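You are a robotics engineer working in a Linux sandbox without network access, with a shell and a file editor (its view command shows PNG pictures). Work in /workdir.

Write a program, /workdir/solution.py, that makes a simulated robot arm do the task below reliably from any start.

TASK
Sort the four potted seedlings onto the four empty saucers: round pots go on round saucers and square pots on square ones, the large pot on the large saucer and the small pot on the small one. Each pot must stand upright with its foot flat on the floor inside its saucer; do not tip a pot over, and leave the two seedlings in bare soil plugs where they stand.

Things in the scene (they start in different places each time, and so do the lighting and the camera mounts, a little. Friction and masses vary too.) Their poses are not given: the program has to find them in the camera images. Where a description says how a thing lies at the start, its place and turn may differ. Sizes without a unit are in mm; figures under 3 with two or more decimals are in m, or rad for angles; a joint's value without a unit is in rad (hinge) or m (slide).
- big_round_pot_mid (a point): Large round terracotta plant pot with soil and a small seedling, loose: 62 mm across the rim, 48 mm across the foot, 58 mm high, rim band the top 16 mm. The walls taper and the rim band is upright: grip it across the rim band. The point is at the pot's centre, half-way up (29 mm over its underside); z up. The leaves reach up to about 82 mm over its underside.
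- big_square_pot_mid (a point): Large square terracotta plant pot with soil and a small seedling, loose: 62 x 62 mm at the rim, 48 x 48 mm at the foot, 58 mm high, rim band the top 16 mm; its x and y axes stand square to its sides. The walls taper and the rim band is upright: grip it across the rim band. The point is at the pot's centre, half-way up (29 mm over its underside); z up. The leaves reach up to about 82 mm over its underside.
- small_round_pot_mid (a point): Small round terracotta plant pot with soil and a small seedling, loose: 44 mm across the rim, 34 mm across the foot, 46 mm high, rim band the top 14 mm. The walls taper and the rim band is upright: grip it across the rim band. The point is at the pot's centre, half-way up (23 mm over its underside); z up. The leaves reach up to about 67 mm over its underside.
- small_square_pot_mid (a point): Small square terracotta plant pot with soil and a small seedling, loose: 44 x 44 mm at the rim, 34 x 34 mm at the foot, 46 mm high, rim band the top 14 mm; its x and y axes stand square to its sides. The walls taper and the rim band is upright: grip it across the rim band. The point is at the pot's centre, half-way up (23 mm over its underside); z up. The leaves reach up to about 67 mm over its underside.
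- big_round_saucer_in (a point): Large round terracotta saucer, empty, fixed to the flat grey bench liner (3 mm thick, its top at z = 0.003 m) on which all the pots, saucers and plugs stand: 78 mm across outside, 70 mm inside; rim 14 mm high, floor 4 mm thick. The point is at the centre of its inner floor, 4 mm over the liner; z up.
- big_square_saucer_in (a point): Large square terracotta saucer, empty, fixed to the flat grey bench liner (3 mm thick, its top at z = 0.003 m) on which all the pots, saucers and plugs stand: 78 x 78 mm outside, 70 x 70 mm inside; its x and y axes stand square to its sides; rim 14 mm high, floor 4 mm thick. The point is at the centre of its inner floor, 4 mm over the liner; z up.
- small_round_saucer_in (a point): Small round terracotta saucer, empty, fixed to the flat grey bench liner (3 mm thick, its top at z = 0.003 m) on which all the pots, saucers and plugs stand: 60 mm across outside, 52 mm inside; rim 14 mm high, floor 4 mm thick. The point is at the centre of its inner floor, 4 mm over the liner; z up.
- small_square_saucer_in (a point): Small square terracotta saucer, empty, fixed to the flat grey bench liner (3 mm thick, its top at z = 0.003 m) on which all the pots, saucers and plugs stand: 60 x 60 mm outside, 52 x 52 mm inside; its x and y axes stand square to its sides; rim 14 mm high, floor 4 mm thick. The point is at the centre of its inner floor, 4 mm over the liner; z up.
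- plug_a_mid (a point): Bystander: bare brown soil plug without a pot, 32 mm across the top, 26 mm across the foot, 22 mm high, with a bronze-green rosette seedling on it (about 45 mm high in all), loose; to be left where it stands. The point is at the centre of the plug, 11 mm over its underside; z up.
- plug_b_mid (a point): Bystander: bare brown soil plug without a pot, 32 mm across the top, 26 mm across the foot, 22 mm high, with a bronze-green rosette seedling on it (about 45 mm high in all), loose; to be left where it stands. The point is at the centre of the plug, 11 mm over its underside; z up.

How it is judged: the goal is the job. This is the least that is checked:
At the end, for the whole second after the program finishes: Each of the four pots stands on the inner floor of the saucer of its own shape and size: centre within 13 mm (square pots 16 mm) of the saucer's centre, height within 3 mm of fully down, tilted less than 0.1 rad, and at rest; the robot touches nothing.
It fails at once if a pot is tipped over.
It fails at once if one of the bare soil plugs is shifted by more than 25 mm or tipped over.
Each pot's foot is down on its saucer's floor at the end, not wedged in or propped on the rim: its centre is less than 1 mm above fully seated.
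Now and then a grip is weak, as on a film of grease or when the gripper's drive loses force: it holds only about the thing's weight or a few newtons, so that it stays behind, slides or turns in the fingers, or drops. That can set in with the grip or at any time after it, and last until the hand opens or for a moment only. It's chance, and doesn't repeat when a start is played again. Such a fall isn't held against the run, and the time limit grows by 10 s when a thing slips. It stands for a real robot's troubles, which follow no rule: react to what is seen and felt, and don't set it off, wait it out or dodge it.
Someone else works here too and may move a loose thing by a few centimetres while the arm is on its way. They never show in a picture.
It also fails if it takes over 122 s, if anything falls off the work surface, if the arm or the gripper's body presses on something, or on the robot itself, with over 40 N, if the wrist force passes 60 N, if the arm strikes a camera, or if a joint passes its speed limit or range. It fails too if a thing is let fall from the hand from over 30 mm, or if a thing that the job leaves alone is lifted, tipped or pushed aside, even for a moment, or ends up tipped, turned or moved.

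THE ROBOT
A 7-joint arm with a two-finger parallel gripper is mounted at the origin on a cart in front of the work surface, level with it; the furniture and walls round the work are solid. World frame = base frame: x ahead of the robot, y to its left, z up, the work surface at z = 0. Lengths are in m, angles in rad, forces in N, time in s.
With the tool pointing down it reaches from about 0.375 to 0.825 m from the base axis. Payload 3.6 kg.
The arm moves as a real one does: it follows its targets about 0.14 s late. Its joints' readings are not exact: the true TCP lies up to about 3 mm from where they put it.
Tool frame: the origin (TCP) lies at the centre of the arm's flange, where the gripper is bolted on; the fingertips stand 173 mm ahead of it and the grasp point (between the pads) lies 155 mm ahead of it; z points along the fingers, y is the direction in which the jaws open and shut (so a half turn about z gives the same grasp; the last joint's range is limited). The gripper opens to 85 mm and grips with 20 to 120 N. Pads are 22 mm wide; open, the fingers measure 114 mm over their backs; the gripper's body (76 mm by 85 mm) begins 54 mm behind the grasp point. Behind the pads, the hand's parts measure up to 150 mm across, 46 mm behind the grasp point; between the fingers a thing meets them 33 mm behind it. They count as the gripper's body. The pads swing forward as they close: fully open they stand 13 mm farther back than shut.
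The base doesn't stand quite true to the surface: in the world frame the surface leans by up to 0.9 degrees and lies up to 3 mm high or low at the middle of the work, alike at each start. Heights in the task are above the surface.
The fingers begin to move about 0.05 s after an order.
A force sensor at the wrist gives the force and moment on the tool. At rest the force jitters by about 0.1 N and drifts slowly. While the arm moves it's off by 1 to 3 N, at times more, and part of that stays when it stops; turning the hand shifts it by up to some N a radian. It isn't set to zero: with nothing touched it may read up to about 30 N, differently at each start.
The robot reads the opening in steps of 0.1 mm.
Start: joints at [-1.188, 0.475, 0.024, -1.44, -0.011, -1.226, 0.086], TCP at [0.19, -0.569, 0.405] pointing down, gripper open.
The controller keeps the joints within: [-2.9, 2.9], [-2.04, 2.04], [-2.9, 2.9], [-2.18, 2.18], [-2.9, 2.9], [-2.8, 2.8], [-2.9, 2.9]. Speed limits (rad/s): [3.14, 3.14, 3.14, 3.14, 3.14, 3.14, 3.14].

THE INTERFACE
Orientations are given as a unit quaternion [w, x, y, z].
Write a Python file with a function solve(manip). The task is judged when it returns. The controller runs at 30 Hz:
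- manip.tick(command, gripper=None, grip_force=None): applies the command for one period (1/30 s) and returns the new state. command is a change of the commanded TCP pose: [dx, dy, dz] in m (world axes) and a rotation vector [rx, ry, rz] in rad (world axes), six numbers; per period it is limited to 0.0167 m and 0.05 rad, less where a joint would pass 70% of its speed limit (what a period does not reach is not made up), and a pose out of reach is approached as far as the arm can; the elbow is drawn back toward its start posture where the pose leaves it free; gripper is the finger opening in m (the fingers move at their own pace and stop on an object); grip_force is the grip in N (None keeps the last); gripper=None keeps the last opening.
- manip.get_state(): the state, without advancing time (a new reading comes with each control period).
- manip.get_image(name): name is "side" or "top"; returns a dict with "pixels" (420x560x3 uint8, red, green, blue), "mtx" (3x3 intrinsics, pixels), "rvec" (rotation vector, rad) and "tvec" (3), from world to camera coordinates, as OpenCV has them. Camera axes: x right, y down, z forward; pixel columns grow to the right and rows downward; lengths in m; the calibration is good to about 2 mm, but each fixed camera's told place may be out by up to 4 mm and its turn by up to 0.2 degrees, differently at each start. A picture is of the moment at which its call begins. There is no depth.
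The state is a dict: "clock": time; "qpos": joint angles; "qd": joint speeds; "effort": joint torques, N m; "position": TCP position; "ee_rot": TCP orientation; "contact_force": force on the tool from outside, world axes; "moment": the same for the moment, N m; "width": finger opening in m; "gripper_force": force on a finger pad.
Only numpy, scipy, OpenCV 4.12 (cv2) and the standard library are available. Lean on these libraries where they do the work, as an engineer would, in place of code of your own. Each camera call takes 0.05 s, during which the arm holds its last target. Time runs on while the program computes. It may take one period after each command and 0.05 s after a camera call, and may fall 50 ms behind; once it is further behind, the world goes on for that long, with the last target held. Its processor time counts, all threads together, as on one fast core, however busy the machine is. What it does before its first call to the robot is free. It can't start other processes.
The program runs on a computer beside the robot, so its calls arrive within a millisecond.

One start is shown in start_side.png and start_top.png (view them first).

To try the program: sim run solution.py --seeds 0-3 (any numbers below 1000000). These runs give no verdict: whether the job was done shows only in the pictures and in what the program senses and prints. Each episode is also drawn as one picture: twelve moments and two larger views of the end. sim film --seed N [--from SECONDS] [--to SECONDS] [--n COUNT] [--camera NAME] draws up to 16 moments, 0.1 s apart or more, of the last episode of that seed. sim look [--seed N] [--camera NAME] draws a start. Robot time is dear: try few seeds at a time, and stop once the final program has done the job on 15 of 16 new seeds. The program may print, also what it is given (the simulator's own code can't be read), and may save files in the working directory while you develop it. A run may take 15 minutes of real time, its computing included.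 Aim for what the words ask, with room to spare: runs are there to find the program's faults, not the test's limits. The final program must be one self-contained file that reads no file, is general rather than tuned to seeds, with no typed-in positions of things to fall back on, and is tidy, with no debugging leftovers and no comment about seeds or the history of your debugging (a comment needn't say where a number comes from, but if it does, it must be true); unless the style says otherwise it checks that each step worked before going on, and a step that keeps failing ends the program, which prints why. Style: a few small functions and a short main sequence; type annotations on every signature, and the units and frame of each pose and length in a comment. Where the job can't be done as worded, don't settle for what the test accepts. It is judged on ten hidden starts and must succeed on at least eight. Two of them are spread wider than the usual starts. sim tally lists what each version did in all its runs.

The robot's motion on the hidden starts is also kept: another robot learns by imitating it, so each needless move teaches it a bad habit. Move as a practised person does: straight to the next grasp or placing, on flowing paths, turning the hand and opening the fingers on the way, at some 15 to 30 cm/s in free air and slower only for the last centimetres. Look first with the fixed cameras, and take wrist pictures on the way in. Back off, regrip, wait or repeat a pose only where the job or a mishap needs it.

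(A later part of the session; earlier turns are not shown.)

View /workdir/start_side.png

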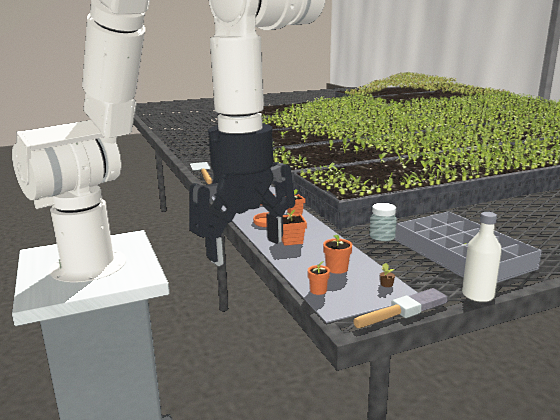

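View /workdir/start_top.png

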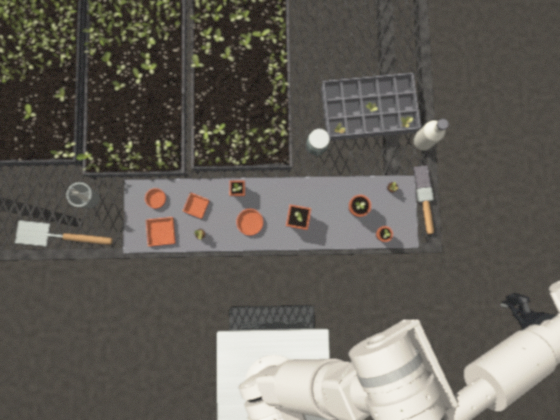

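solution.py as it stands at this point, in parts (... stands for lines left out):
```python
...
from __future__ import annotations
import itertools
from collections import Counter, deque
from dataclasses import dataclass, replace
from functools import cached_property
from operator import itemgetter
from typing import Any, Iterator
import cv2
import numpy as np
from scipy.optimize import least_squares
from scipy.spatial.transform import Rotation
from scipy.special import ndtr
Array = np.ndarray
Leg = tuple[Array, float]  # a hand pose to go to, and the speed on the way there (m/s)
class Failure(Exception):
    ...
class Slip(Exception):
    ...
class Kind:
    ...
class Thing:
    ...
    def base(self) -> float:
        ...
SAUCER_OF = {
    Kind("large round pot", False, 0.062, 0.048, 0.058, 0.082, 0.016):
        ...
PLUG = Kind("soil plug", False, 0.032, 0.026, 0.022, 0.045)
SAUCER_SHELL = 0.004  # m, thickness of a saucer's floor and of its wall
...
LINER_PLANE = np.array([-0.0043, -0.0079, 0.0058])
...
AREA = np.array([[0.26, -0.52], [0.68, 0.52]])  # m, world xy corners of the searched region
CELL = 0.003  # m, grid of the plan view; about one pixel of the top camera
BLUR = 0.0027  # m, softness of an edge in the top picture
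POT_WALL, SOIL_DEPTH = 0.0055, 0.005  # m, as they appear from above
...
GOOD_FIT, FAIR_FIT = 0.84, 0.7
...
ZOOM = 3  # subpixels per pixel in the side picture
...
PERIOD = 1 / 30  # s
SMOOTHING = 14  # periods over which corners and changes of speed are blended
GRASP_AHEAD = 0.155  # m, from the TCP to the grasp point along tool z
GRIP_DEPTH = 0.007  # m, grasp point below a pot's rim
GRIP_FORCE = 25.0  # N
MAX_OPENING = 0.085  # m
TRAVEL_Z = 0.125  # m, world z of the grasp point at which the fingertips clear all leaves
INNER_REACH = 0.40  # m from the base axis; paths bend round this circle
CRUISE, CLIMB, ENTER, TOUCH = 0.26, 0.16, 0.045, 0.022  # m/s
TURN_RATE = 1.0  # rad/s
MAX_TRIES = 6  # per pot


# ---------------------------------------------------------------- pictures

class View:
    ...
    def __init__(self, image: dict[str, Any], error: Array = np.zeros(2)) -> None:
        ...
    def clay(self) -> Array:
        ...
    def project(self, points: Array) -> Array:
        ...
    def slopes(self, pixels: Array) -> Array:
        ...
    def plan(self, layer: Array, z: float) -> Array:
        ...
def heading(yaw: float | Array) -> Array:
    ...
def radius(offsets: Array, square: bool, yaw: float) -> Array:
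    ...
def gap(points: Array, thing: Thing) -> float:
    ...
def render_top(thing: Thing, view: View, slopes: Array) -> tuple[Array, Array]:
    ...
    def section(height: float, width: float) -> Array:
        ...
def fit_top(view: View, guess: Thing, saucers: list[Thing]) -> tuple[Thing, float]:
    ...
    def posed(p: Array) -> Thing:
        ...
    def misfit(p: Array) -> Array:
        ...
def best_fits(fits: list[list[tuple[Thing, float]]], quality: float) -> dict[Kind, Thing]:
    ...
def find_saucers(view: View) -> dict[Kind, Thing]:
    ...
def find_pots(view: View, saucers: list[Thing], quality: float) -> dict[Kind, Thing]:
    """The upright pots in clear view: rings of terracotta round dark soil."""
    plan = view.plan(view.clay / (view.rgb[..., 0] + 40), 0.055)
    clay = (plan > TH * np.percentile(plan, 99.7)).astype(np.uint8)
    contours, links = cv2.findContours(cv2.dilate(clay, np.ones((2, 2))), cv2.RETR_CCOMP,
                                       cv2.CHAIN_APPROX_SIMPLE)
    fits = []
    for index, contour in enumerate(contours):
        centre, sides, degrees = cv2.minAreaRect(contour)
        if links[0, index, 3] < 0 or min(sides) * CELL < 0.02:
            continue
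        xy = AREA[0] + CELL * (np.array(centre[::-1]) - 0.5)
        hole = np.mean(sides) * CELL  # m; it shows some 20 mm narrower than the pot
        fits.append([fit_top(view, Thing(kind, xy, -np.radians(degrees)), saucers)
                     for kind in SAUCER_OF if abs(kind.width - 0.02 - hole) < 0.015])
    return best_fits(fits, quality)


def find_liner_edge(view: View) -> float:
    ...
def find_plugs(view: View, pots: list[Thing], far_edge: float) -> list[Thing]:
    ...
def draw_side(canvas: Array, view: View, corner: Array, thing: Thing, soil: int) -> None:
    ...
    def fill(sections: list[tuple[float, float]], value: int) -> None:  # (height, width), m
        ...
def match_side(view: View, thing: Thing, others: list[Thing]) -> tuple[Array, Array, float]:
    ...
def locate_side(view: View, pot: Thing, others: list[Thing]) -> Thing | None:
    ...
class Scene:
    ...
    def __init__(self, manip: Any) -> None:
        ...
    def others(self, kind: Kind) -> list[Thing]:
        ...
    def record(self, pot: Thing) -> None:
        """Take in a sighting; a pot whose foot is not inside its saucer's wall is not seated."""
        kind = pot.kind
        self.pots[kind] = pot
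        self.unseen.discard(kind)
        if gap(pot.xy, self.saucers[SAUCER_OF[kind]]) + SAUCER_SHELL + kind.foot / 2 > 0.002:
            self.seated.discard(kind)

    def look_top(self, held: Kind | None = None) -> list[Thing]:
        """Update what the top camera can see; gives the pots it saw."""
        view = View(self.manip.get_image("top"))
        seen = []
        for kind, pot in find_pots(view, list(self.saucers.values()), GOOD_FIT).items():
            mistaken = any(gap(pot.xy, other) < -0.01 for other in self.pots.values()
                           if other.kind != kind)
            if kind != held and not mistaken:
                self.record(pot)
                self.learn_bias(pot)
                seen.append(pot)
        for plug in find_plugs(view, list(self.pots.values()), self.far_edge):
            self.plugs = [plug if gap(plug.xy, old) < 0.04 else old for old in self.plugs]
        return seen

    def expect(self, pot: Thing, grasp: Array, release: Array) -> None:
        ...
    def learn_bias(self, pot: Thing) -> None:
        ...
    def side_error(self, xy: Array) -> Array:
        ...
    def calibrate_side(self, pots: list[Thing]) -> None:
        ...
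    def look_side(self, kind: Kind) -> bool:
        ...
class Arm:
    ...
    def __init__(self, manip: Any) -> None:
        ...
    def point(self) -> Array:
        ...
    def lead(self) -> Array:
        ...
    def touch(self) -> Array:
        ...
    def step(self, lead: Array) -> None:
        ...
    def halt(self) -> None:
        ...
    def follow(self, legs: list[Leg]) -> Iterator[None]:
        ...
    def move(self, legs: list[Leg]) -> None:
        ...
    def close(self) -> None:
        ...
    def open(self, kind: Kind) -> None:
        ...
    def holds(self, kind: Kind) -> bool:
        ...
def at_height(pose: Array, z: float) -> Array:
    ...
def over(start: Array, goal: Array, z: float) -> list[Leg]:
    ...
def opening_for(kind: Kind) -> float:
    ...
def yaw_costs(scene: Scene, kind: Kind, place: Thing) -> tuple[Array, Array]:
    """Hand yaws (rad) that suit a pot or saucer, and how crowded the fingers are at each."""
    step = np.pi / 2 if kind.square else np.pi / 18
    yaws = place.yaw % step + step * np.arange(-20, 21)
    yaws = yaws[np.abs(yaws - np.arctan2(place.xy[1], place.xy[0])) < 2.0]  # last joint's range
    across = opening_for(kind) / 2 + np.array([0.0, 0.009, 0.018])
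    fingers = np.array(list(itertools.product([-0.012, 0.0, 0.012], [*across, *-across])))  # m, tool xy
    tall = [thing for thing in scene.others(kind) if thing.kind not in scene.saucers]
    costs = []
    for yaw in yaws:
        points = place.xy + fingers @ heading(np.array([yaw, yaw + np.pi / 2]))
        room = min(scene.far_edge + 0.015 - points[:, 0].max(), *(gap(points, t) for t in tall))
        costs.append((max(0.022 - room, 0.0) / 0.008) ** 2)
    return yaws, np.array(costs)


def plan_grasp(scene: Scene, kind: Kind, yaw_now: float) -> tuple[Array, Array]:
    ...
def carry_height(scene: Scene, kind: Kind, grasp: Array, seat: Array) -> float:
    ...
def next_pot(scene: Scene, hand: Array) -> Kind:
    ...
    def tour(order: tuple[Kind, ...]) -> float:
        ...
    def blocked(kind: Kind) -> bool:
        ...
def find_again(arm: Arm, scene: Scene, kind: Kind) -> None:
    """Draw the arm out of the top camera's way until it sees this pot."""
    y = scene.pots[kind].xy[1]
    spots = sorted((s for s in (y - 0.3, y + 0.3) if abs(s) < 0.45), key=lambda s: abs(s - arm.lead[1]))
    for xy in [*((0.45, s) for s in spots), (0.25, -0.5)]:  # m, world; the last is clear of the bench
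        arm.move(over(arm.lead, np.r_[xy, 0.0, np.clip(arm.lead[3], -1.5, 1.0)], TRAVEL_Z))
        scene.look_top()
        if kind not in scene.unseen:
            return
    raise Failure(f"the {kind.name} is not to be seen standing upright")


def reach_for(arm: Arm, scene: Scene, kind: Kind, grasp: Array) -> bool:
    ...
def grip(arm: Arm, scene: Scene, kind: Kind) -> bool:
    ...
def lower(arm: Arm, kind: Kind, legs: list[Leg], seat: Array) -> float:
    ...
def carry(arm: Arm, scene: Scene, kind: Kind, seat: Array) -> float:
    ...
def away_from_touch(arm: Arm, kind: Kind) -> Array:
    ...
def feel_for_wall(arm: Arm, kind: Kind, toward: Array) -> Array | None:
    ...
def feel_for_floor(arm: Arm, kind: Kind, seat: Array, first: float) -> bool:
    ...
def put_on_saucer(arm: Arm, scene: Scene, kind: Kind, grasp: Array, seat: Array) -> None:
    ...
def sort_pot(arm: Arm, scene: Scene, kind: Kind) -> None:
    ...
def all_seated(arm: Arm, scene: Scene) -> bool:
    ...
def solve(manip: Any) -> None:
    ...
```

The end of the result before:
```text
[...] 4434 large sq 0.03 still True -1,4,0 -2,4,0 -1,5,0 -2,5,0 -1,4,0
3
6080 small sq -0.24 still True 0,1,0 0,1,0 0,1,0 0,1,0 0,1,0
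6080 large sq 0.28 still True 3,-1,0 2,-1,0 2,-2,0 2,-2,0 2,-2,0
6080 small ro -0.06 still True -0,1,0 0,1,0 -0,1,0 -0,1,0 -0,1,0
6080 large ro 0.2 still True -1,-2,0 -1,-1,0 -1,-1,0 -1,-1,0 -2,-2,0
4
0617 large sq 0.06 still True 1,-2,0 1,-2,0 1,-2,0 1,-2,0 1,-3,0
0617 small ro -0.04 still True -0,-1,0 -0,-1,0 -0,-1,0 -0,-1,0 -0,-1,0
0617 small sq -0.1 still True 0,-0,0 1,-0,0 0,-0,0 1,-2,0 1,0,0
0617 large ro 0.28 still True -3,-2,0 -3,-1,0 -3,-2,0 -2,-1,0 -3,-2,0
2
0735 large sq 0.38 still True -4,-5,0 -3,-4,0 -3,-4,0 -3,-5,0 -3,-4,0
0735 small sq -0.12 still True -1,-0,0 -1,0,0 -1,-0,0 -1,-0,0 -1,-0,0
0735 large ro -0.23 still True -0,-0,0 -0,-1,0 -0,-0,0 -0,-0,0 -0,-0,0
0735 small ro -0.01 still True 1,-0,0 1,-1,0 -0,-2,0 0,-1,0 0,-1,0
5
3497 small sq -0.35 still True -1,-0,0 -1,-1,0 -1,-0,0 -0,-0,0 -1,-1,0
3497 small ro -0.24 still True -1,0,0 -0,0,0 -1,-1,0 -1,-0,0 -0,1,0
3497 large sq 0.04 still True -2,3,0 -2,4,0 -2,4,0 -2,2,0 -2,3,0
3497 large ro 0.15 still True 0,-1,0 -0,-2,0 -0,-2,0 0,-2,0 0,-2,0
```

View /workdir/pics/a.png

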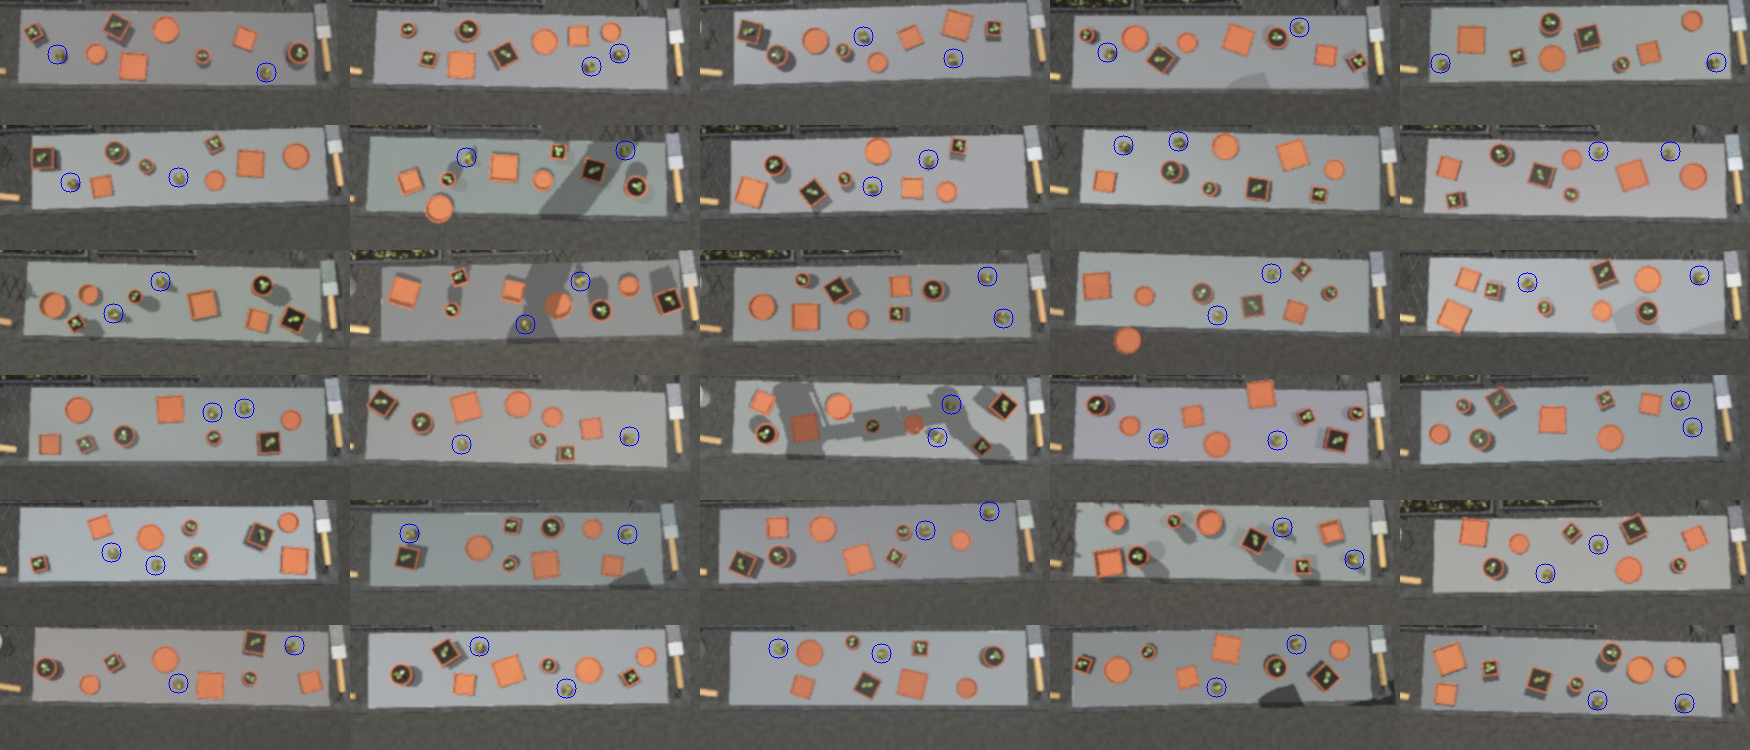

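```bash
cd /workdir; python3 - <<'E'
s=open('/workdir/solution.py').read()
def rep(a,b):
    global s
    assert s.count(a)==1,(a,s.count(a)); s=s.replace(a,b)
rep("TH=0.3\n",""); rep("plan > TH *","plan > 0.36 *")
rep("def look_top(self, held: Kind | None = None) ->","def look_top(self, held: Kind | None = None, quality: float = GOOD_FIT) ->")
rep("list(self.saucers.values()), GOOD_FIT).items()","list(self.saucers.values()), quality).items()")
rep('''    spots = sorted((s for s in (y - 0.3, y + 0.3) if abs(s) < 0.45), key=lambda s: abs(s - arm.lead[1]))
    for xy in [*((0.45, s) for s in spots), (0.25, -0.5)]:  # m, world; the last is clear of the bench
        arm.move(over(arm.lead, np.r_[xy, 0.0, np.clip(arm.lead[3], -1.5, 1.0)], TRAVEL_Z))
        scene.look_top()
''','''    aside = min((s for s in (y - 0.3, y + 0.3) if abs(s) < 0.45), key=lambda s: abs(s - arm.lead[1]))
    for xy, quality in [((INNER_REACH + 0.05, aside), GOOD_FIT), (OFF_BENCH, FAIR_FIT)]:
        yaw = np.clip(arm.lead[3], *(np.arctan2(xy[1], xy[0]) + np.array([-1, 1]) * MAX_TWIST))
        arm.move(over(arm.lead, np.r_[xy, 0.0, yaw], TRAVEL_Z))
        scene.look_top(quality=quality)
''')
rep("< 2.0]  # last joint's range","< MAX_TWIST]")
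rep('''CRUISE, CLIMB''','''OFF_BENCH = (0.25, -0.5)  # m, world xy of the hand at which the arm hides nothing from above
MAX_TWIST = 2.0  # rad, hand yaw to either side of straight out; the last joint allows 2.9
CRUISE, CLIMB''')
open('/workdir/solution.py','w').write(s)
E
cat solution.py wrap.txt > dev.py; for s in 101 110 113 117 118; do sim run dev.py --seeds $s | grep -v -e drawn -e '^1 run' & done; wait; sed -n '270,800p' solution.py; awk 'length>105' solution.py
```

```text
seed 110: ran (28.52 s, 0.1 s of it while the program computed)
  peaks (forces smoothed over 0.04 s; joint_speed as a share of its limit): {'wrist_N': 13.29, 'joint_speed': 0.26}
  printed:
    [6.4]     large square pot touch 0.2 F [1. 1. 6.] grip 29 30
    [11.7]     small round pot touch -0.1 F [-0. -0.  6.] grip 26 26
    [18.9]     small square pot touch 0.4 F [0. 1. 9.] grip 26 27
    [26.0]     large round pot touch -0.2 F [-2. -1.  8.] grip 28 29
    [27.1] done: all four pots stand on their saucers
    [27.1] log 15496690 bias [-1.6 -0.6] off ['?', [-0.0, 1.0], [-1.0, -1.0], [0.0, -2.0]] plugs 2
seed 113: ran (28.49 s, 0.09 s of it while the program computed)
  peaks (forces smoothed over 0.04 s; joint_speed as a share of its limit): {'wrist_N': 13.2, 'joint_speed': 0.29}
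  printed:
    [6.2]     small square pot touch -0.1 F [ 0.  2. 14.] grip 26 28
    [13.2]     small round pot touch -0.1 F [0. 1. 7.] grip 26 26
    [18.9]     large round pot touch -0.2 F [-0.  0.  7.] grip 27 28
    [26.0]     large square pot touch 6.8 F [ 1. -0.  8.] grip 13 36
    [27.1] done: all four pots stand on their saucers
    [27.1] log 15498886 bias [1.  2.3] off [[1.0, -0.0], '?', [-1.0, 1.0], [4.0, 3.0]] plugs 2
seed 117: ran (29.66 s, 0.17 s of it while the program computed)
  peaks (forces smoothed over 0.04 s; joint_speed as a share of its limit): {'wrist_N': 11.56, 'joint_speed': 0.41}; upsets: ['big_round_pot was moved 29 mm at 6.0 s']
  printed:
    [7.7]     large square pot touch 0.1 F [-1.  2.  7.] grip 31 32
    [8.7]     side large round pot True  [13. 26.]
    [8.7] the large round pot is not where it was: changing course
    [13.8]     large round pot touch 0.3 F [-3.  0.  9.] grip 28 29
    [19.2]     small round pot touch 0.0 F [ 0.  1. 12.] grip 25 26
    [27.0]     small square pot touch -0.2 F [-2. -1.  7.] grip 26 27
    [28.2] done: all four pots stand on their saucers
    [28.2] log 15499451 bias [-1.7  2.7] off [[0.0, -0.0], [-3.0, 1.0], [1.0, 1.0], [0.0, 1.0]] plugs 2
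seed 118: ran (34.63 s, 0.1 s of it while the program computed)
  peaks (forces smoothed over 0.04 s; joint_speed as a share of its limit): {'wrist_N': 15.98, 'joint_speed': 0.28}; upsets: ['big_round_pot was moved 15 mm at 6.5 s']
  printed:
    [8.2]     small round pot touch -0.1 F [-0.  1.  6.] grip 26 26
    [9.3]     side large round pot False unseen [0. 0.]
    [10.8]     side large round pot False unseen [0. 0.]
    [10.8] the large round pot is not where it was: changing course
    [19.2]     large round pot touch 0.3 F [-2.  1. 12.] grip 28 29
    [25.7]     large square pot touch -0.5 F [-0.  1.  5.] grip 31 32
    [32.1]     small square pot touch 0.0 F [-1.  0.  7.] grip 26 26
    [33.2] done: all four pots stand on their saucers
    [33.2] log 15511412 bias [-3.1  1.4] off [[-0.0, 3.0], [0.0, 0.0], [-3.0, 1.0], '?'] plugs 2
seed 101: ran (37.13 s, 0.06 s of it while the program computed)
  peaks (forces smoothed over 0.04 s; joint_speed as a share of its limit): {'wrist_N': 20.55, 'joint_speed': 0.44}
  printed:
    [7.2]     large square pot touch 0.0 F [-2.  0. 10.] grip 28 29
    [8.0]     side small square pot False  [0. 0.]
    [9.9]     side small square pot False  [0. 0.]
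    [14.8]     small square pot touch 0.3 F [1. 1. 8.] grip 26 27
    [18.7] the large round pot slipped out of the fingers
    [21.4] the large round pot slipped out of the fingers
    [26.2]     large round pot touch 0.1 F [-0.  1.  8.] grip 28 29
    [34.6]     small round pot touch 0.2 F [0. 1. 9.] grip 26 26
    [35.7] done: all four pots stand on their saucers
    [35.7] log 15535144 bias [2.3 0.7] off [[-3.0, -3.0], [-0.0, 1.0], '?', [3.0, 1.0]] plugs 2
    fill([(kind.height - kind.band, kind.width - 0.003), (0.0, kind.foot)], 1)
    if kind.band:
        fill([(kind.height - 0.002, kind.width - 2 * POT_WALL)], soil)


def match_side(view: View, thing: Thing, others: list[Thing]) -> tuple[Array, Array, float]:
    """Scores of a thing's outline in the side picture, their pixel shifts, and its share in view.

    A score is 1 if all is terracotta, -1 if none is; pixels on the other things count as 0.
    """
    half, margin = 50, 16  # pixels
    corner = view.project(np.r_[thing.xy, thing.base + thing.kind.height / 2]).astype(int) - half
    patch = cv2.getRectSubPix(view.rgb, (2 * half + 1,) * 2, tuple(map(float, corner + half)))
    red, green, blue = cv2.split(patch)
    redness = np.minimum(((red - blue) / (red + 30) - 0.26) / 0.18, (red - green - 10) / 15)
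    evidence = cv2.resize(np.clip(redness, -1, 1), None, fx=ZOOM, fy=ZOOM)
    covered, outline = np.zeros((2, *evidence.shape), np.uint8)
    for other in others:
        draw_side(covered, view, corner, other, soil=1)
    covered = cv2.dilate(covered, np.ones((3 * ZOOM, 3 * ZOOM)))
    evidence[covered > 0] = 0
    draw_side(outline, view, corner, thing, soil=0)
    in_view = 1 - covered[outline > 0].mean()
    edge = margin * ZOOM
    outline = outline[edge:-edge, edge:-edge].astype(np.float32)
    scores = cv2.matchTemplate(evidence, outline, cv2.TM_CCORR) / outline.sum()
    shifts = np.mgrid[-edge:edge + 1, -edge:edge + 1].T / ZOOM
    return scores.ravel(), shifts.reshape(-1, 2), in_view


def locate_side(view: View, pot: Thing, others: list[Thing]) -> Thing | None:
    """Find a pot near its last place in the side picture; None if too little of it shows."""
    for _ in range(2):
        scores, shifts, _ = match_side(view, pot, others)
        middle = np.r_[pot.xy, pot.base + pot.kind.height / 2]
        pixels = view.project(middle) + shifts[scores > scores.max() - 0.015]
        places = view.eye[:2] + view.slopes(pixels) * (middle[2] - view.eye[2])
        pot = replace(pot, xy=places.mean(axis=0))
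    return pot if scores.max() > 0.45 and np.ptp(places, axis=0).max() < 0.014 else None


# ---------------------------------------------------------------- what is known of the bench

class Scene:
    """The latest knowledge of where things stand, and of the cameras' errors."""

    def __init__(self, manip: Any) -> None:
        self.manip = manip
        for _ in range(3):
            view = View(manip.get_image("top"))
            self.saucers = find_saucers(view)
            self.pots = find_pots(view, list(self.saucers.values()), FAIR_FIT)
            if len(self.saucers) == len(self.pots) == len(SAUCER_OF):
                break
        else:
            raise Failure(f"found only {len(self.pots)} pots and {len(self.saucers)} saucers")
        self.far_edge = find_liner_edge(view)  # m, world x
        self.plugs = find_plugs(view, list(self.pots.values()), self.far_edge)
        self.seated: set[Kind] = set()  # pots felt to stand on their saucer's floor
        self.unseen: set[Kind] = set()  # pots not seen since they were handled or disturbed
        self.side_errors: dict[Kind, tuple[Array, Array]] = {}  # world xy (m), picture error (pixels)
        self.expected: dict[Kind, tuple[Array, Array]] = {}  # see expect()
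        self.bias = np.zeros(2)  # m, world xy: the top camera's reading less the arm's
        self.bias_rows = [np.c_[0.5 * np.eye(2), np.zeros(2)]]  # prior: no bias
        self.calibrate_side(list(self.pots.values()))

    def others(self, kind: Kind) -> list[Thing]:
        """Everything on the bench but this pot or saucer."""
        things = [*self.pots.values(), *self.saucers.values(), *self.plugs]
        return [thing for thing in things if thing.kind != kind]

    def record(self, pot: Thing) -> None:
        """Take in a sighting; a pot whose foot is not inside its saucer's wall is not seated."""
        kind = pot.kind
        self.pots[kind] = pot
        self.unseen.discard(kind)
        if gap(pot.xy, self.saucers[SAUCER_OF[kind]]) + SAUCER_SHELL + kind.foot / 2 > 0.002:
            self.seated.discard(kind)

    def look_top(self, held: Kind | None = None, quality: float = GOOD_FIT) -> list[Thing]:
        """Update what the top camera can see; gives the pots it saw."""
        view = View(self.manip.get_image("top"))
        seen = []
        for kind, pot in find_pots(view, list(self.saucers.values()), quality).items():
            mistaken = any(gap(pot.xy, other) < -0.01 for other in self.pots.values()
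                           if other.kind != kind)
            if kind != held and not mistaken:
                self.record(pot)
                self.learn_bias(pot)
                seen.append(pot)
        for plug in find_plugs(view, list(self.pots.values()), self.far_edge):
            self.plugs = [plug if gap(plug.xy, old) < 0.04 else old for old in self.plugs]
        return seen

    def expect(self, pot: Thing, grasp: Array, release: Array) -> None:
        """Note where a pot moved between two hand poses will be seen: at place + gain @ bias.

        The jaws centre a pot across themselves; along the pads it keeps its offset.
        """
        keep = np.outer(heading(release[3]), heading(grasp[3]))
        self.expected[pot.kind] = release[:2] + keep @ (pot.xy - grasp[:2]), np.eye(2) - keep

    def learn_bias(self, pot: Thing) -> None:
        """Improve the top camera's bias from the first sighting of a pot that was put down."""
        if pot.kind in self.expected:
            place, gain = self.expected.pop(pot.kind)
            if np.linalg.norm(pot.xy - place) < 0.012:
                self.bias_rows.append(np.c_[gain, pot.xy - place])
                rows = np.vstack(self.bias_rows)
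                self.bias = np.linalg.lstsq(rows[:, :2], rows[:, 2], rcond=None)[0]

    def side_error(self, xy: Array) -> Array:
        """How far (pixels) the side picture is off from the top one near this world xy (m)."""
        if not self.side_errors:
            return np.zeros(2)
        places, errors = map(np.array, zip(*self.side_errors.values()))
        return np.average(errors, axis=0, weights=1 / (((places - xy) ** 2).sum(axis=1) + 1e-3))

    def calibrate_side(self, pots: list[Thing]) -> None:
        """Measure the side picture's error on the saucers and on pots just seen from the top."""
        new = [t for t in [*self.saucers.values(), *pots] if t.kind not in self.side_errors]
        if not new:
            return
        image = self.manip.get_image("side")
        for thing in sorted(new, key=lambda t: t.xy[1]):
            error = self.side_error(thing.xy)
            scores, shifts, in_view = match_side(View(image, error), thing, self.others(thing.kind))
            shift = shifts[scores.argmax()]
            clear = scores.max() > max(0.75 * in_view, 0.55)
            if clear and np.abs(shift).max() < (3 if self.side_errors else 8):
                self.side_errors[thing.kind] = thing.xy, error + shift

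    def look_side(self, kind: Kind) -> bool:
        """Check a pot in the side picture; True if it is seen.

        A pot that has been moved is located anew or, if that is not sure, marked as unseen.
        """
        if not self.side_errors:
            return False
        pot, others = self.pots[kind], self.others(kind)
        view = View(self.manip.get_image("side"), self.side_error(pot.xy))
        scores, shifts, in_view = match_side(view, pot, others)
        here = scores[(np.abs(shifts) <= [1.7, 0.7]).all(axis=1)].max()
        if scores.max() < here + 0.025:
            return here > max(0.5 * in_view, 0.1)
        moved = locate_side(view, pot, others)
        if moved is None:
            self.unseen.add(kind)
            return False
        self.record(moved)
        return True


# ---------------------------------------------------------------- the arm

class Arm:
    """Smooth motion: the arm is sent to the running mean of a lead pose that follows the legs."""

    def __init__(self, manip: Any) -> None:
        self.manip = manip
        self.state = manip.get_state()
        self.tcp = np.array(self.state["position"])  # m, world frame, as commanded
        self.rotation = Rotation.from_quat(self.state["ee_rot"], scalar_first=True)  # as commanded
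        axis = self.rotation.apply([1, 0, 0])
        self.trail = deque([np.r_[self.point, np.arctan2(axis[1], axis[0])]] * SMOOTHING, SMOOTHING)
        self.wrenches = deque([np.r_[self.state["contact_force"], self.state["moment"]]], 20)
        self.opening = MAX_OPENING  # m, as commanded

    @property
    def point(self) -> Array:
        """Measured grasp point: m, world frame."""
        return self.state["position"] - [0, 0, GRASP_AHEAD]

    @property
    def lead(self) -> Array:
        """The hand pose that the arm is making for."""
        return self.trail[-1]

    @property
    def touch(self) -> Array:
        """Sudden change of the force (N) and moment (N m, about the TCP) on the tool, world axes."""
        return self.wrenches[-1] - np.median(self.wrenches, axis=0)

    def step(self, lead: Array) -> None:
        """Advance one period with this lead hand pose."""
        self.trail.append(lead)
        pose = np.mean(self.trail, axis=0)
        shift = pose[:3] + [0, 0, GRASP_AHEAD] - self.tcp
        turn = (Rotation.from_euler("xz", [np.pi, pose[3]]) * self.rotation.inv()).as_rotvec()
        shift *= 0.016 / max(np.linalg.norm(shift), 0.016)
        turn *= 0.048 / max(np.linalg.norm(turn), 0.048)
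        self.tcp, self.rotation = self.tcp + shift, Rotation.from_rotvec(turn) * self.rotation
        self.state = self.manip.tick(np.r_[shift, turn], gripper=self.opening, grip_force=GRIP_FORCE)
        self.wrenches.append(np.r_[self.state["contact_force"], self.state["moment"]])

    def halt(self) -> None:
        """Stop where the hand is now."""
        pose = np.r_[self.point, np.mean(self.trail, axis=0)[3]]
        self.trail.extend([pose] * SMOOTHING)

    def follow(self, legs: list[Leg]) -> Iterator[None]:
        """Move along the legs to a stop, yielding after every period."""
        for goal, speed in legs:
            change = goal - self.lead
            seconds = max(np.linalg.norm(change[:3]) / speed, abs(change[3]) / TURN_RATE)
            if seconds > PERIOD / 2:
                for lead in np.linspace(self.lead, goal, round(max(seconds, 0.25) / PERIOD) + 1)[1:]:
                    yield self.step(lead)
        goal = legs[-1][0]
        for count in range(1, 90):
            yield self.step(goal)
            if count >= SMOOTHING - 2 and np.linalg.norm(self.point - goal[:3]) < 0.004:
                return
            if count % 30 == 0:  # the controller drops motion that it could not make in time
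                self.tcp = np.array(self.state["position"])
        raise Failure(f"the arm cannot reach {goal[:3].round(3)}")

    def move(self, legs: list[Leg]) -> None:
        """Move along legs in free air."""
        for _ in self.follow(legs):
            pass

    def close(self) -> None:
        """Close the fingers until they stop."""
        self.opening = 0.0
        for count in range(40):
            before = self.state["width"]
            self.step(self.lead)
            if count > 3 and before - self.state["width"] < 0.0003:
                return

    def open(self, kind: Kind) -> None:
        """Open the fingers until they are off this pot."""
        self.opening = min(kind.width + 0.018, MAX_OPENING)
        for _ in range(40):
            self.step(self.lead)
            if self.state["width"] > kind.width + 0.006:
                return
        raise Failure("the fingers do not open")

    def holds(self, kind: Kind) -> bool:
        """Whether the fingers stand at this pot's rim width."""
        return abs(self.state["width"] - kind.width) < 0.005


# ---------------------------------------------------------------- planning

def at_height(pose: Array, z: float) -> Array:
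    """The hand pose with its world z (m) replaced."""
    return np.r_[pose[:2], z, pose[3]]


def over(start: Array, goal: Array, z: float) -> list[Leg]:
    """Legs from one hand pose up to world height z (m) and across to above another."""
    first, last = at_height(start, max(start[2], z)), at_height(goal, z)
    line = np.linspace(first, last, 21)
    reach = np.hypot(line[:, 0], line[:, 1])
    legs = [(first, CLIMB), (last, CRUISE)]
    if reach.min() < min(INNER_REACH, reach[0], reach[-1]):
        bend = line[reach.argmin()]
        bend[:2] *= (INNER_REACH + 0.02) / reach.min()
        legs.insert(1, (bend, CRUISE))
    return legs


def opening_for(kind: Kind) -> float:
    """Finger opening (m) with which to come down round a pot."""
    return min(kind.width + 0.028, MAX_OPENING)


def yaw_costs(scene: Scene, kind: Kind, place: Thing) -> tuple[Array, Array]:
    """Hand yaws (rad) that suit a pot or saucer, and how crowded the fingers are at each."""
    step = np.pi / 2 if kind.square else np.pi / 18
    yaws = place.yaw % step + step * np.arange(-20, 21)
    yaws = yaws[np.abs(yaws - np.arctan2(place.xy[1], place.xy[0])) < MAX_TWIST]
    across = opening_for(kind) / 2 + np.array([0.0, 0.009, 0.018])
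    fingers = np.array(list(itertools.product([-0.012, 0.0, 0.012], [*across, *-across])))  # m, tool xy
    tall = [thing for thing in scene.others(kind) if thing.kind not in scene.saucers]
    costs = []
    for yaw in yaws:
        points = place.xy + fingers @ heading(np.array([yaw, yaw + np.pi / 2]))
        room = min(scene.far_edge + 0.015 - points[:, 0].max(), *(gap(points, t) for t in tall))
        costs.append((max(0.022 - room, 0.0) / 0.008) ** 2)
    return yaws, np.array(costs)


def plan_grasp(scene: Scene, kind: Kind, yaw_now: float) -> tuple[Array, Array]:
    """Hand poses for taking a pot and for seating it, with room for the fingers and little turning."""
    pot, saucer = scene.pots[kind], scene.saucers[SAUCER_OF[kind]]
    (take, take_cost), (put, put_cost) = yaw_costs(scene, kind, pot), yaw_costs(scene, kind, saucer)
    take_cost += 0.4 * np.abs(take - yaw_now) + 0.25 * take ** 2
    cost = take_cost[:, None] + put_cost + np.abs(take[:, None] - put)
    i, j = np.unravel_index(cost.argmin(), cost.shape)
    height = kind.height - GRIP_DEPTH
    return (np.r_[pot.xy - scene.bias, pot.base + height, take[i]],
            np.r_[saucer.xy - scene.bias, saucer.base + SAUCER_SHELL + height, put[j]])


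def carry_height(scene: Scene, kind: Kind, grasp: Array, seat: Array) -> float:
    """World z (m) of the grasp point at which the pot and the hand clear all things on the way."""
    route = np.array([grasp, *(pose for pose, _ in over(grasp, seat, 0.0))])[:, :2] + scene.bias
    track = np.vstack([np.linspace(a, b, 40) for a, b in zip(route, route[1:])])
    hang = kind.height - GRIP_DEPTH  # m, from the grasp point down to the pot's foot
    heights = [max(grasp[2], seat[2]) + 0.042]
    for thing in scene.others(kind):
        room, top = gap(track, thing), thing.base + thing.kind.top
        if room < kind.width * (0.71 if kind.square else 0.5) + 0.02:
            heights.append(top + 0.012 + hang)
        elif room < 0.08:
            heights.append(top + 0.03)
    return max(heights)


def next_pot(scene: Scene, hand: Array) -> Kind:
    """The pot to begin with for the shortest tour from the hand's world xy (m)."""
    def tour(order: tuple[Kind, ...]) -> float:
        starts = [hand, *(scene.saucers[SAUCER_OF[kind]].xy for kind in order)]
        return sum(np.linalg.norm(scene.pots[kind].xy - xy) for kind, xy in zip(order, starts))

    def blocked(kind: Kind) -> bool:
        saucer = scene.saucers[SAUCER_OF[kind]]
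        return any(gap(pot.xy, saucer) < pot.kind.width / 2 - 0.005
                   for pot in scene.pots.values() if pot.kind != kind)

    orders = itertools.permutations(kind for kind in SAUCER_OF if kind not in scene.seated)
    return min(orders, key=lambda order: (blocked(order[0]), tour(order)))[0]


# ---------------------------------------------------------------- the steps of the job

def find_again(arm: Arm, scene: Scene, kind: Kind) -> None:
    """Draw the arm out of the top camera's way until it sees this pot."""
    y = scene.pots[kind].xy[1]
    aside = min((s for s in (y - 0.3, y + 0.3) if abs(s) < 0.45), key=lambda s: abs(s - arm.lead[1]))
    for xy, quality in [((INNER_REACH + 0.05, aside), GOOD_FIT), (OFF_BENCH, FAIR_FIT)]:
        yaw = np.clip(arm.lead[3], *(np.arctan2(xy[1], xy[0]) + np.array([-1, 1]) * MAX_TWIST))
        arm.move(over(arm.lead, np.r_[xy, 0.0, yaw], TRAVEL_Z))
        scene.look_top(quality=quality)
        if kind not in scene.unseen:
            return
    raise Failure(f"the {kind.name} is not to be seen standing upright")


def reach_for(arm: Arm, scene: Scene, kind: Kind, grasp: Array) -> bool:
    """Bring the open fingers round a pot, watching it on the way; False if it has been moved."""
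    pot = scene.pots[kind]
    legs = [*over(arm.lead, grasp, TRAVEL_Z), (grasp + [0, 0, 0.022, 0], CLIMB), (grasp, ENTER)]
    top_due = np.linalg.norm(arm.point[:2] - grasp[:2]) > 0.24  # nearer, the arm hides the pot
    early_due = late_due = True
    for _ in arm.follow(legs):
        distance, height = np.linalg.norm(arm.point[:2] - grasp[:2]), arm.point[2] - grasp[2]
        aloft = arm.point[2] > TRAVEL_Z - 0.025
        descending = not early_due and distance < 0.02 and arm.lead[2] < arm.point[2]
        if aloft or distance < 0.02:
            arm.opening = opening_for(kind)
        if top_due and distance < 0.24:
            top_due = False
            scene.look_top()
        elif early_due and aloft and distance < 0.09:
            early_due = False
            scene.look_side(kind)
            scene.unseen.discard(kind)  # the hand may be in the way: the late look decides
        elif late_due and descending and height < 0.04:
            late_due = False
            scene.look_side(kind)
        if descending and arm.touch[2] > 6.0:
            scene.unseen.add(kind)
        if kind in scene.unseen or np.linalg.norm(scene.pots[kind].xy - pot.xy) > 0.004:
            print(f"the {kind.name} is not where it was: changing course")
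            if descending:
                arm.halt()
            return False
    return True


def grip(arm: Arm, scene: Scene, kind: Kind) -> bool:
    """Close on a pot; False, with the fingers open again, if they do not hold it firmly."""
    arm.opening = 0.0
    arm.step(arm.lead)
    scene.calibrate_side(scene.look_top(held=kind))
    for _ in range(2):
        arm.close()
        if arm.holds(kind) and arm.state["gripper_force"] > 0.6 * GRIP_FORCE:
            return True
        print(f"poor grip on the {kind.name}: {arm.state['width'] * 1000:.1f} mm, "
              f"{arm.state['gripper_force']:.0f} N")
        in_place = arm.holds(kind)
        arm.open(kind)
        if not in_place:
            break
    scene.unseen.add(kind)
    return False


def lower(arm: Arm, kind: Kind, legs: list[Leg], seat: Array) -> float:
    """Carry a pot along the legs and down until it touches, near the hand pose `seat`.

    Gives the height of the touch over that pose (m).
    """
    for _ in arm.follow([*legs, (seat - [0, 0, 0.004, 0], TOUCH)]):
        if not arm.holds(kind):
            raise Slip
        descending = np.linalg.norm(arm.point[:2] - seat[:2]) < 0.012 and arm.lead[2] < arm.point[2]
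        if descending and arm.touch[2] > (3.0 if arm.point[2] < seat[2] + 0.014 else 6.0):
            arm.halt()
            break
    return arm.point[2] - seat[2]


def carry(arm: Arm, scene: Scene, kind: Kind, seat: Array) -> float:
    """Take the held pot to the hand pose `seat`; gives the height of its touch over that (m)."""
    legs = over(arm.lead, seat, carry_height(scene, kind, arm.lead, seat))
    return lower(arm, kind, [*legs, (seat + [0, 0, 0.016, 0], CLIMB)], seat)


def away_from_touch(arm: Arm, kind: Kind) -> Array:
    """World xy unit vector from where the held pot's foot is pressed toward its centre."""
    for _ in range(3):  # the impact dies down
        arm.step(arm.lead)
    lever = np.array([0, 0, -(GRASP_AHEAD + kind.height - GRIP_DEPTH)])  # m, world: TCP to foot
    moment = arm.touch[3:] - np.cross(lever, arm.touch[:3])
    return np.array([moment[1], -moment[0]]) / (np.linalg.norm(moment[:2]) + 1e-9)


def feel_for_wall(arm: Arm, kind: Kind, toward: Array) -> Array | None:
    """Lift the pot a little and sweep it along the jaws' axis, toward this world xy vector.

    Gives the hand pose that centres it if its foot meets the inside of the saucer's wall.
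    """
    raised = arm.lead + [0, 0, 0.004, 0]
    arm.move([(raised, ENTER)])
    free = arm.state["contact_force"]
    axis = heading(raised[3] + np.pi / 2)
    axis = np.r_[axis if axis @ toward > 0 else -axis, 0, 0]
    play = (SAUCER_OF[kind].width - kind.foot) / 2 - SAUCER_SHELL  # m, each side of a centred foot
    for _ in arm.follow([(raised + 2 * play * axis, TOUCH)]):
        if (free - arm.state["contact_force"]) @ axis[:3] > 3.0:
            arm.halt()
            return arm.lead - play * axis
    return None


def feel_for_floor(arm: Arm, kind: Kind, seat: Array, first: float) -> bool:
    """Go on from a touch `first` m above the hand pose `seat`; True once the pot is on the floor.

    Either the pot has slid down in the fingers and is inside the saucer already, or its foot is
    on the rim and drops after a few steps away from the touch.
    """
    away, raised = away_from_touch(arm, kind), arm.lead + [0, 0, 0.004, 0]
    middle = feel_for_wall(arm, kind, away)
    if middle is not None:
        return lower(arm, kind, [(middle, ENTER)], at_height(middle, seat[2])) < first + 0.002
    for _ in range(4):
        raised = raised + np.r_[0.006 * away, 0, 0]
        arm.move([(at_height(arm.lead, raised[2]), ENTER), (raised, ENTER)])
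        if lower(arm, kind, [], at_height(raised, seat[2])) < first - 0.007:
            return True
        away = away_from_touch(arm, kind) + 0.5 * away
        away /= np.linalg.norm(away)
    return False


def put_on_saucer(arm: Arm, scene: Scene, kind: Kind, grasp: Array, seat: Array) -> None:
    """Stand the held pot on its saucer's floor or, if that is not found, back where it was."""
    touch = carry(arm, scene, kind, seat)
    if touch < 0.008:  # lower than the rim, which stands 10 mm over the floor
        scene.expect(scene.pots[kind], grasp, seat)
    else:
        print(f"the {kind.name} touched {touch * 1000:.0f} mm early: feeling for the floor")
        if not feel_for_floor(arm, kind, seat, touch):
            carry(arm, scene, kind, grasp)
            return
    scene.pots[kind] = Thing(kind, scene.saucers[SAUCER_OF[kind]].xy, seat[3], SAUCER_SHELL)
    scene.seated.add(kind)


def sort_pot(arm: Arm, scene: Scene, kind: Kind) -> None:
    """One try at moving a pot to its saucer; the scene records how it went."""
    grasp, seat = plan_grasp(scene, kind, arm.lead[3])
    if not (reach_for(arm, scene, kind, grasp) and grip(arm, scene, kind)):
        return
    pot, saucer = scene.pots[kind], scene.saucers[SAUCER_OF[kind]]
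    along_pads = heading(grasp[3]) @ (pot.xy - scene.bias - grasp[:2])  # m, the pot's offset
    seat[:2] = saucer.xy - scene.bias - along_pads * heading(seat[3])
    seat[2] += arm.point[2] - grasp[2]
    scene.unseen.add(kind)
    try:
        put_on_saucer(arm, scene, kind, grasp, seat)
    except Slip:
        print(f"the {kind.name} slipped out of the fingers")
        arm.halt()
        if np.linalg.norm(arm.point - grasp[:3]) < 0.045:  # it stayed behind
            scene.unseen.discard(kind)
        else:
            scene.pots[kind] = replace(pot, xy=arm.point[:2] + scene.bias)
    arm.open(kind)


def all_seated(arm: Arm, scene: Scene) -> bool:
    """Whether every pot is on its saucer; lifts the hand clear and checks by camera at the end."""
    if len(scene.seated) < len(SAUCER_OF):
        return False
    arm.move([(at_height(arm.lead, TRAVEL_Z + 0.02), CLIMB)])
    scene.look_top()
    for kind in SAUCER_OF:
        if kind in scene.unseen and not scene.look_side(kind):
            find_again(arm, scene, kind)
    return len(scene.seated) == len(SAUCER_OF)


def solve(manip: Any) -> None:
    """Sort the pots, nearest tour first, and say how it ended."""
    cv2.setNumThreads(1)
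    tries: Counter[Kind] = Counter()
    try:
        arm, scene = Arm(manip), Scene(manip)
        while not all_seated(arm, scene):
            while lost := scene.unseen - scene.seated:
                find_again(arm, scene, lost.pop())
            kind = next_pot(scene, arm.lead[:2])
            tries[kind] += 1
            if tries[kind] > MAX_TRIES:
                raise Failure(f"the {kind.name} is not on its saucer after {MAX_TRIES} tries")
            sort_pot(arm, scene, kind)
        print("done: all four pots stand on their saucers")
    except Failure as failure:
        print(f"stopped: {failure}")
```

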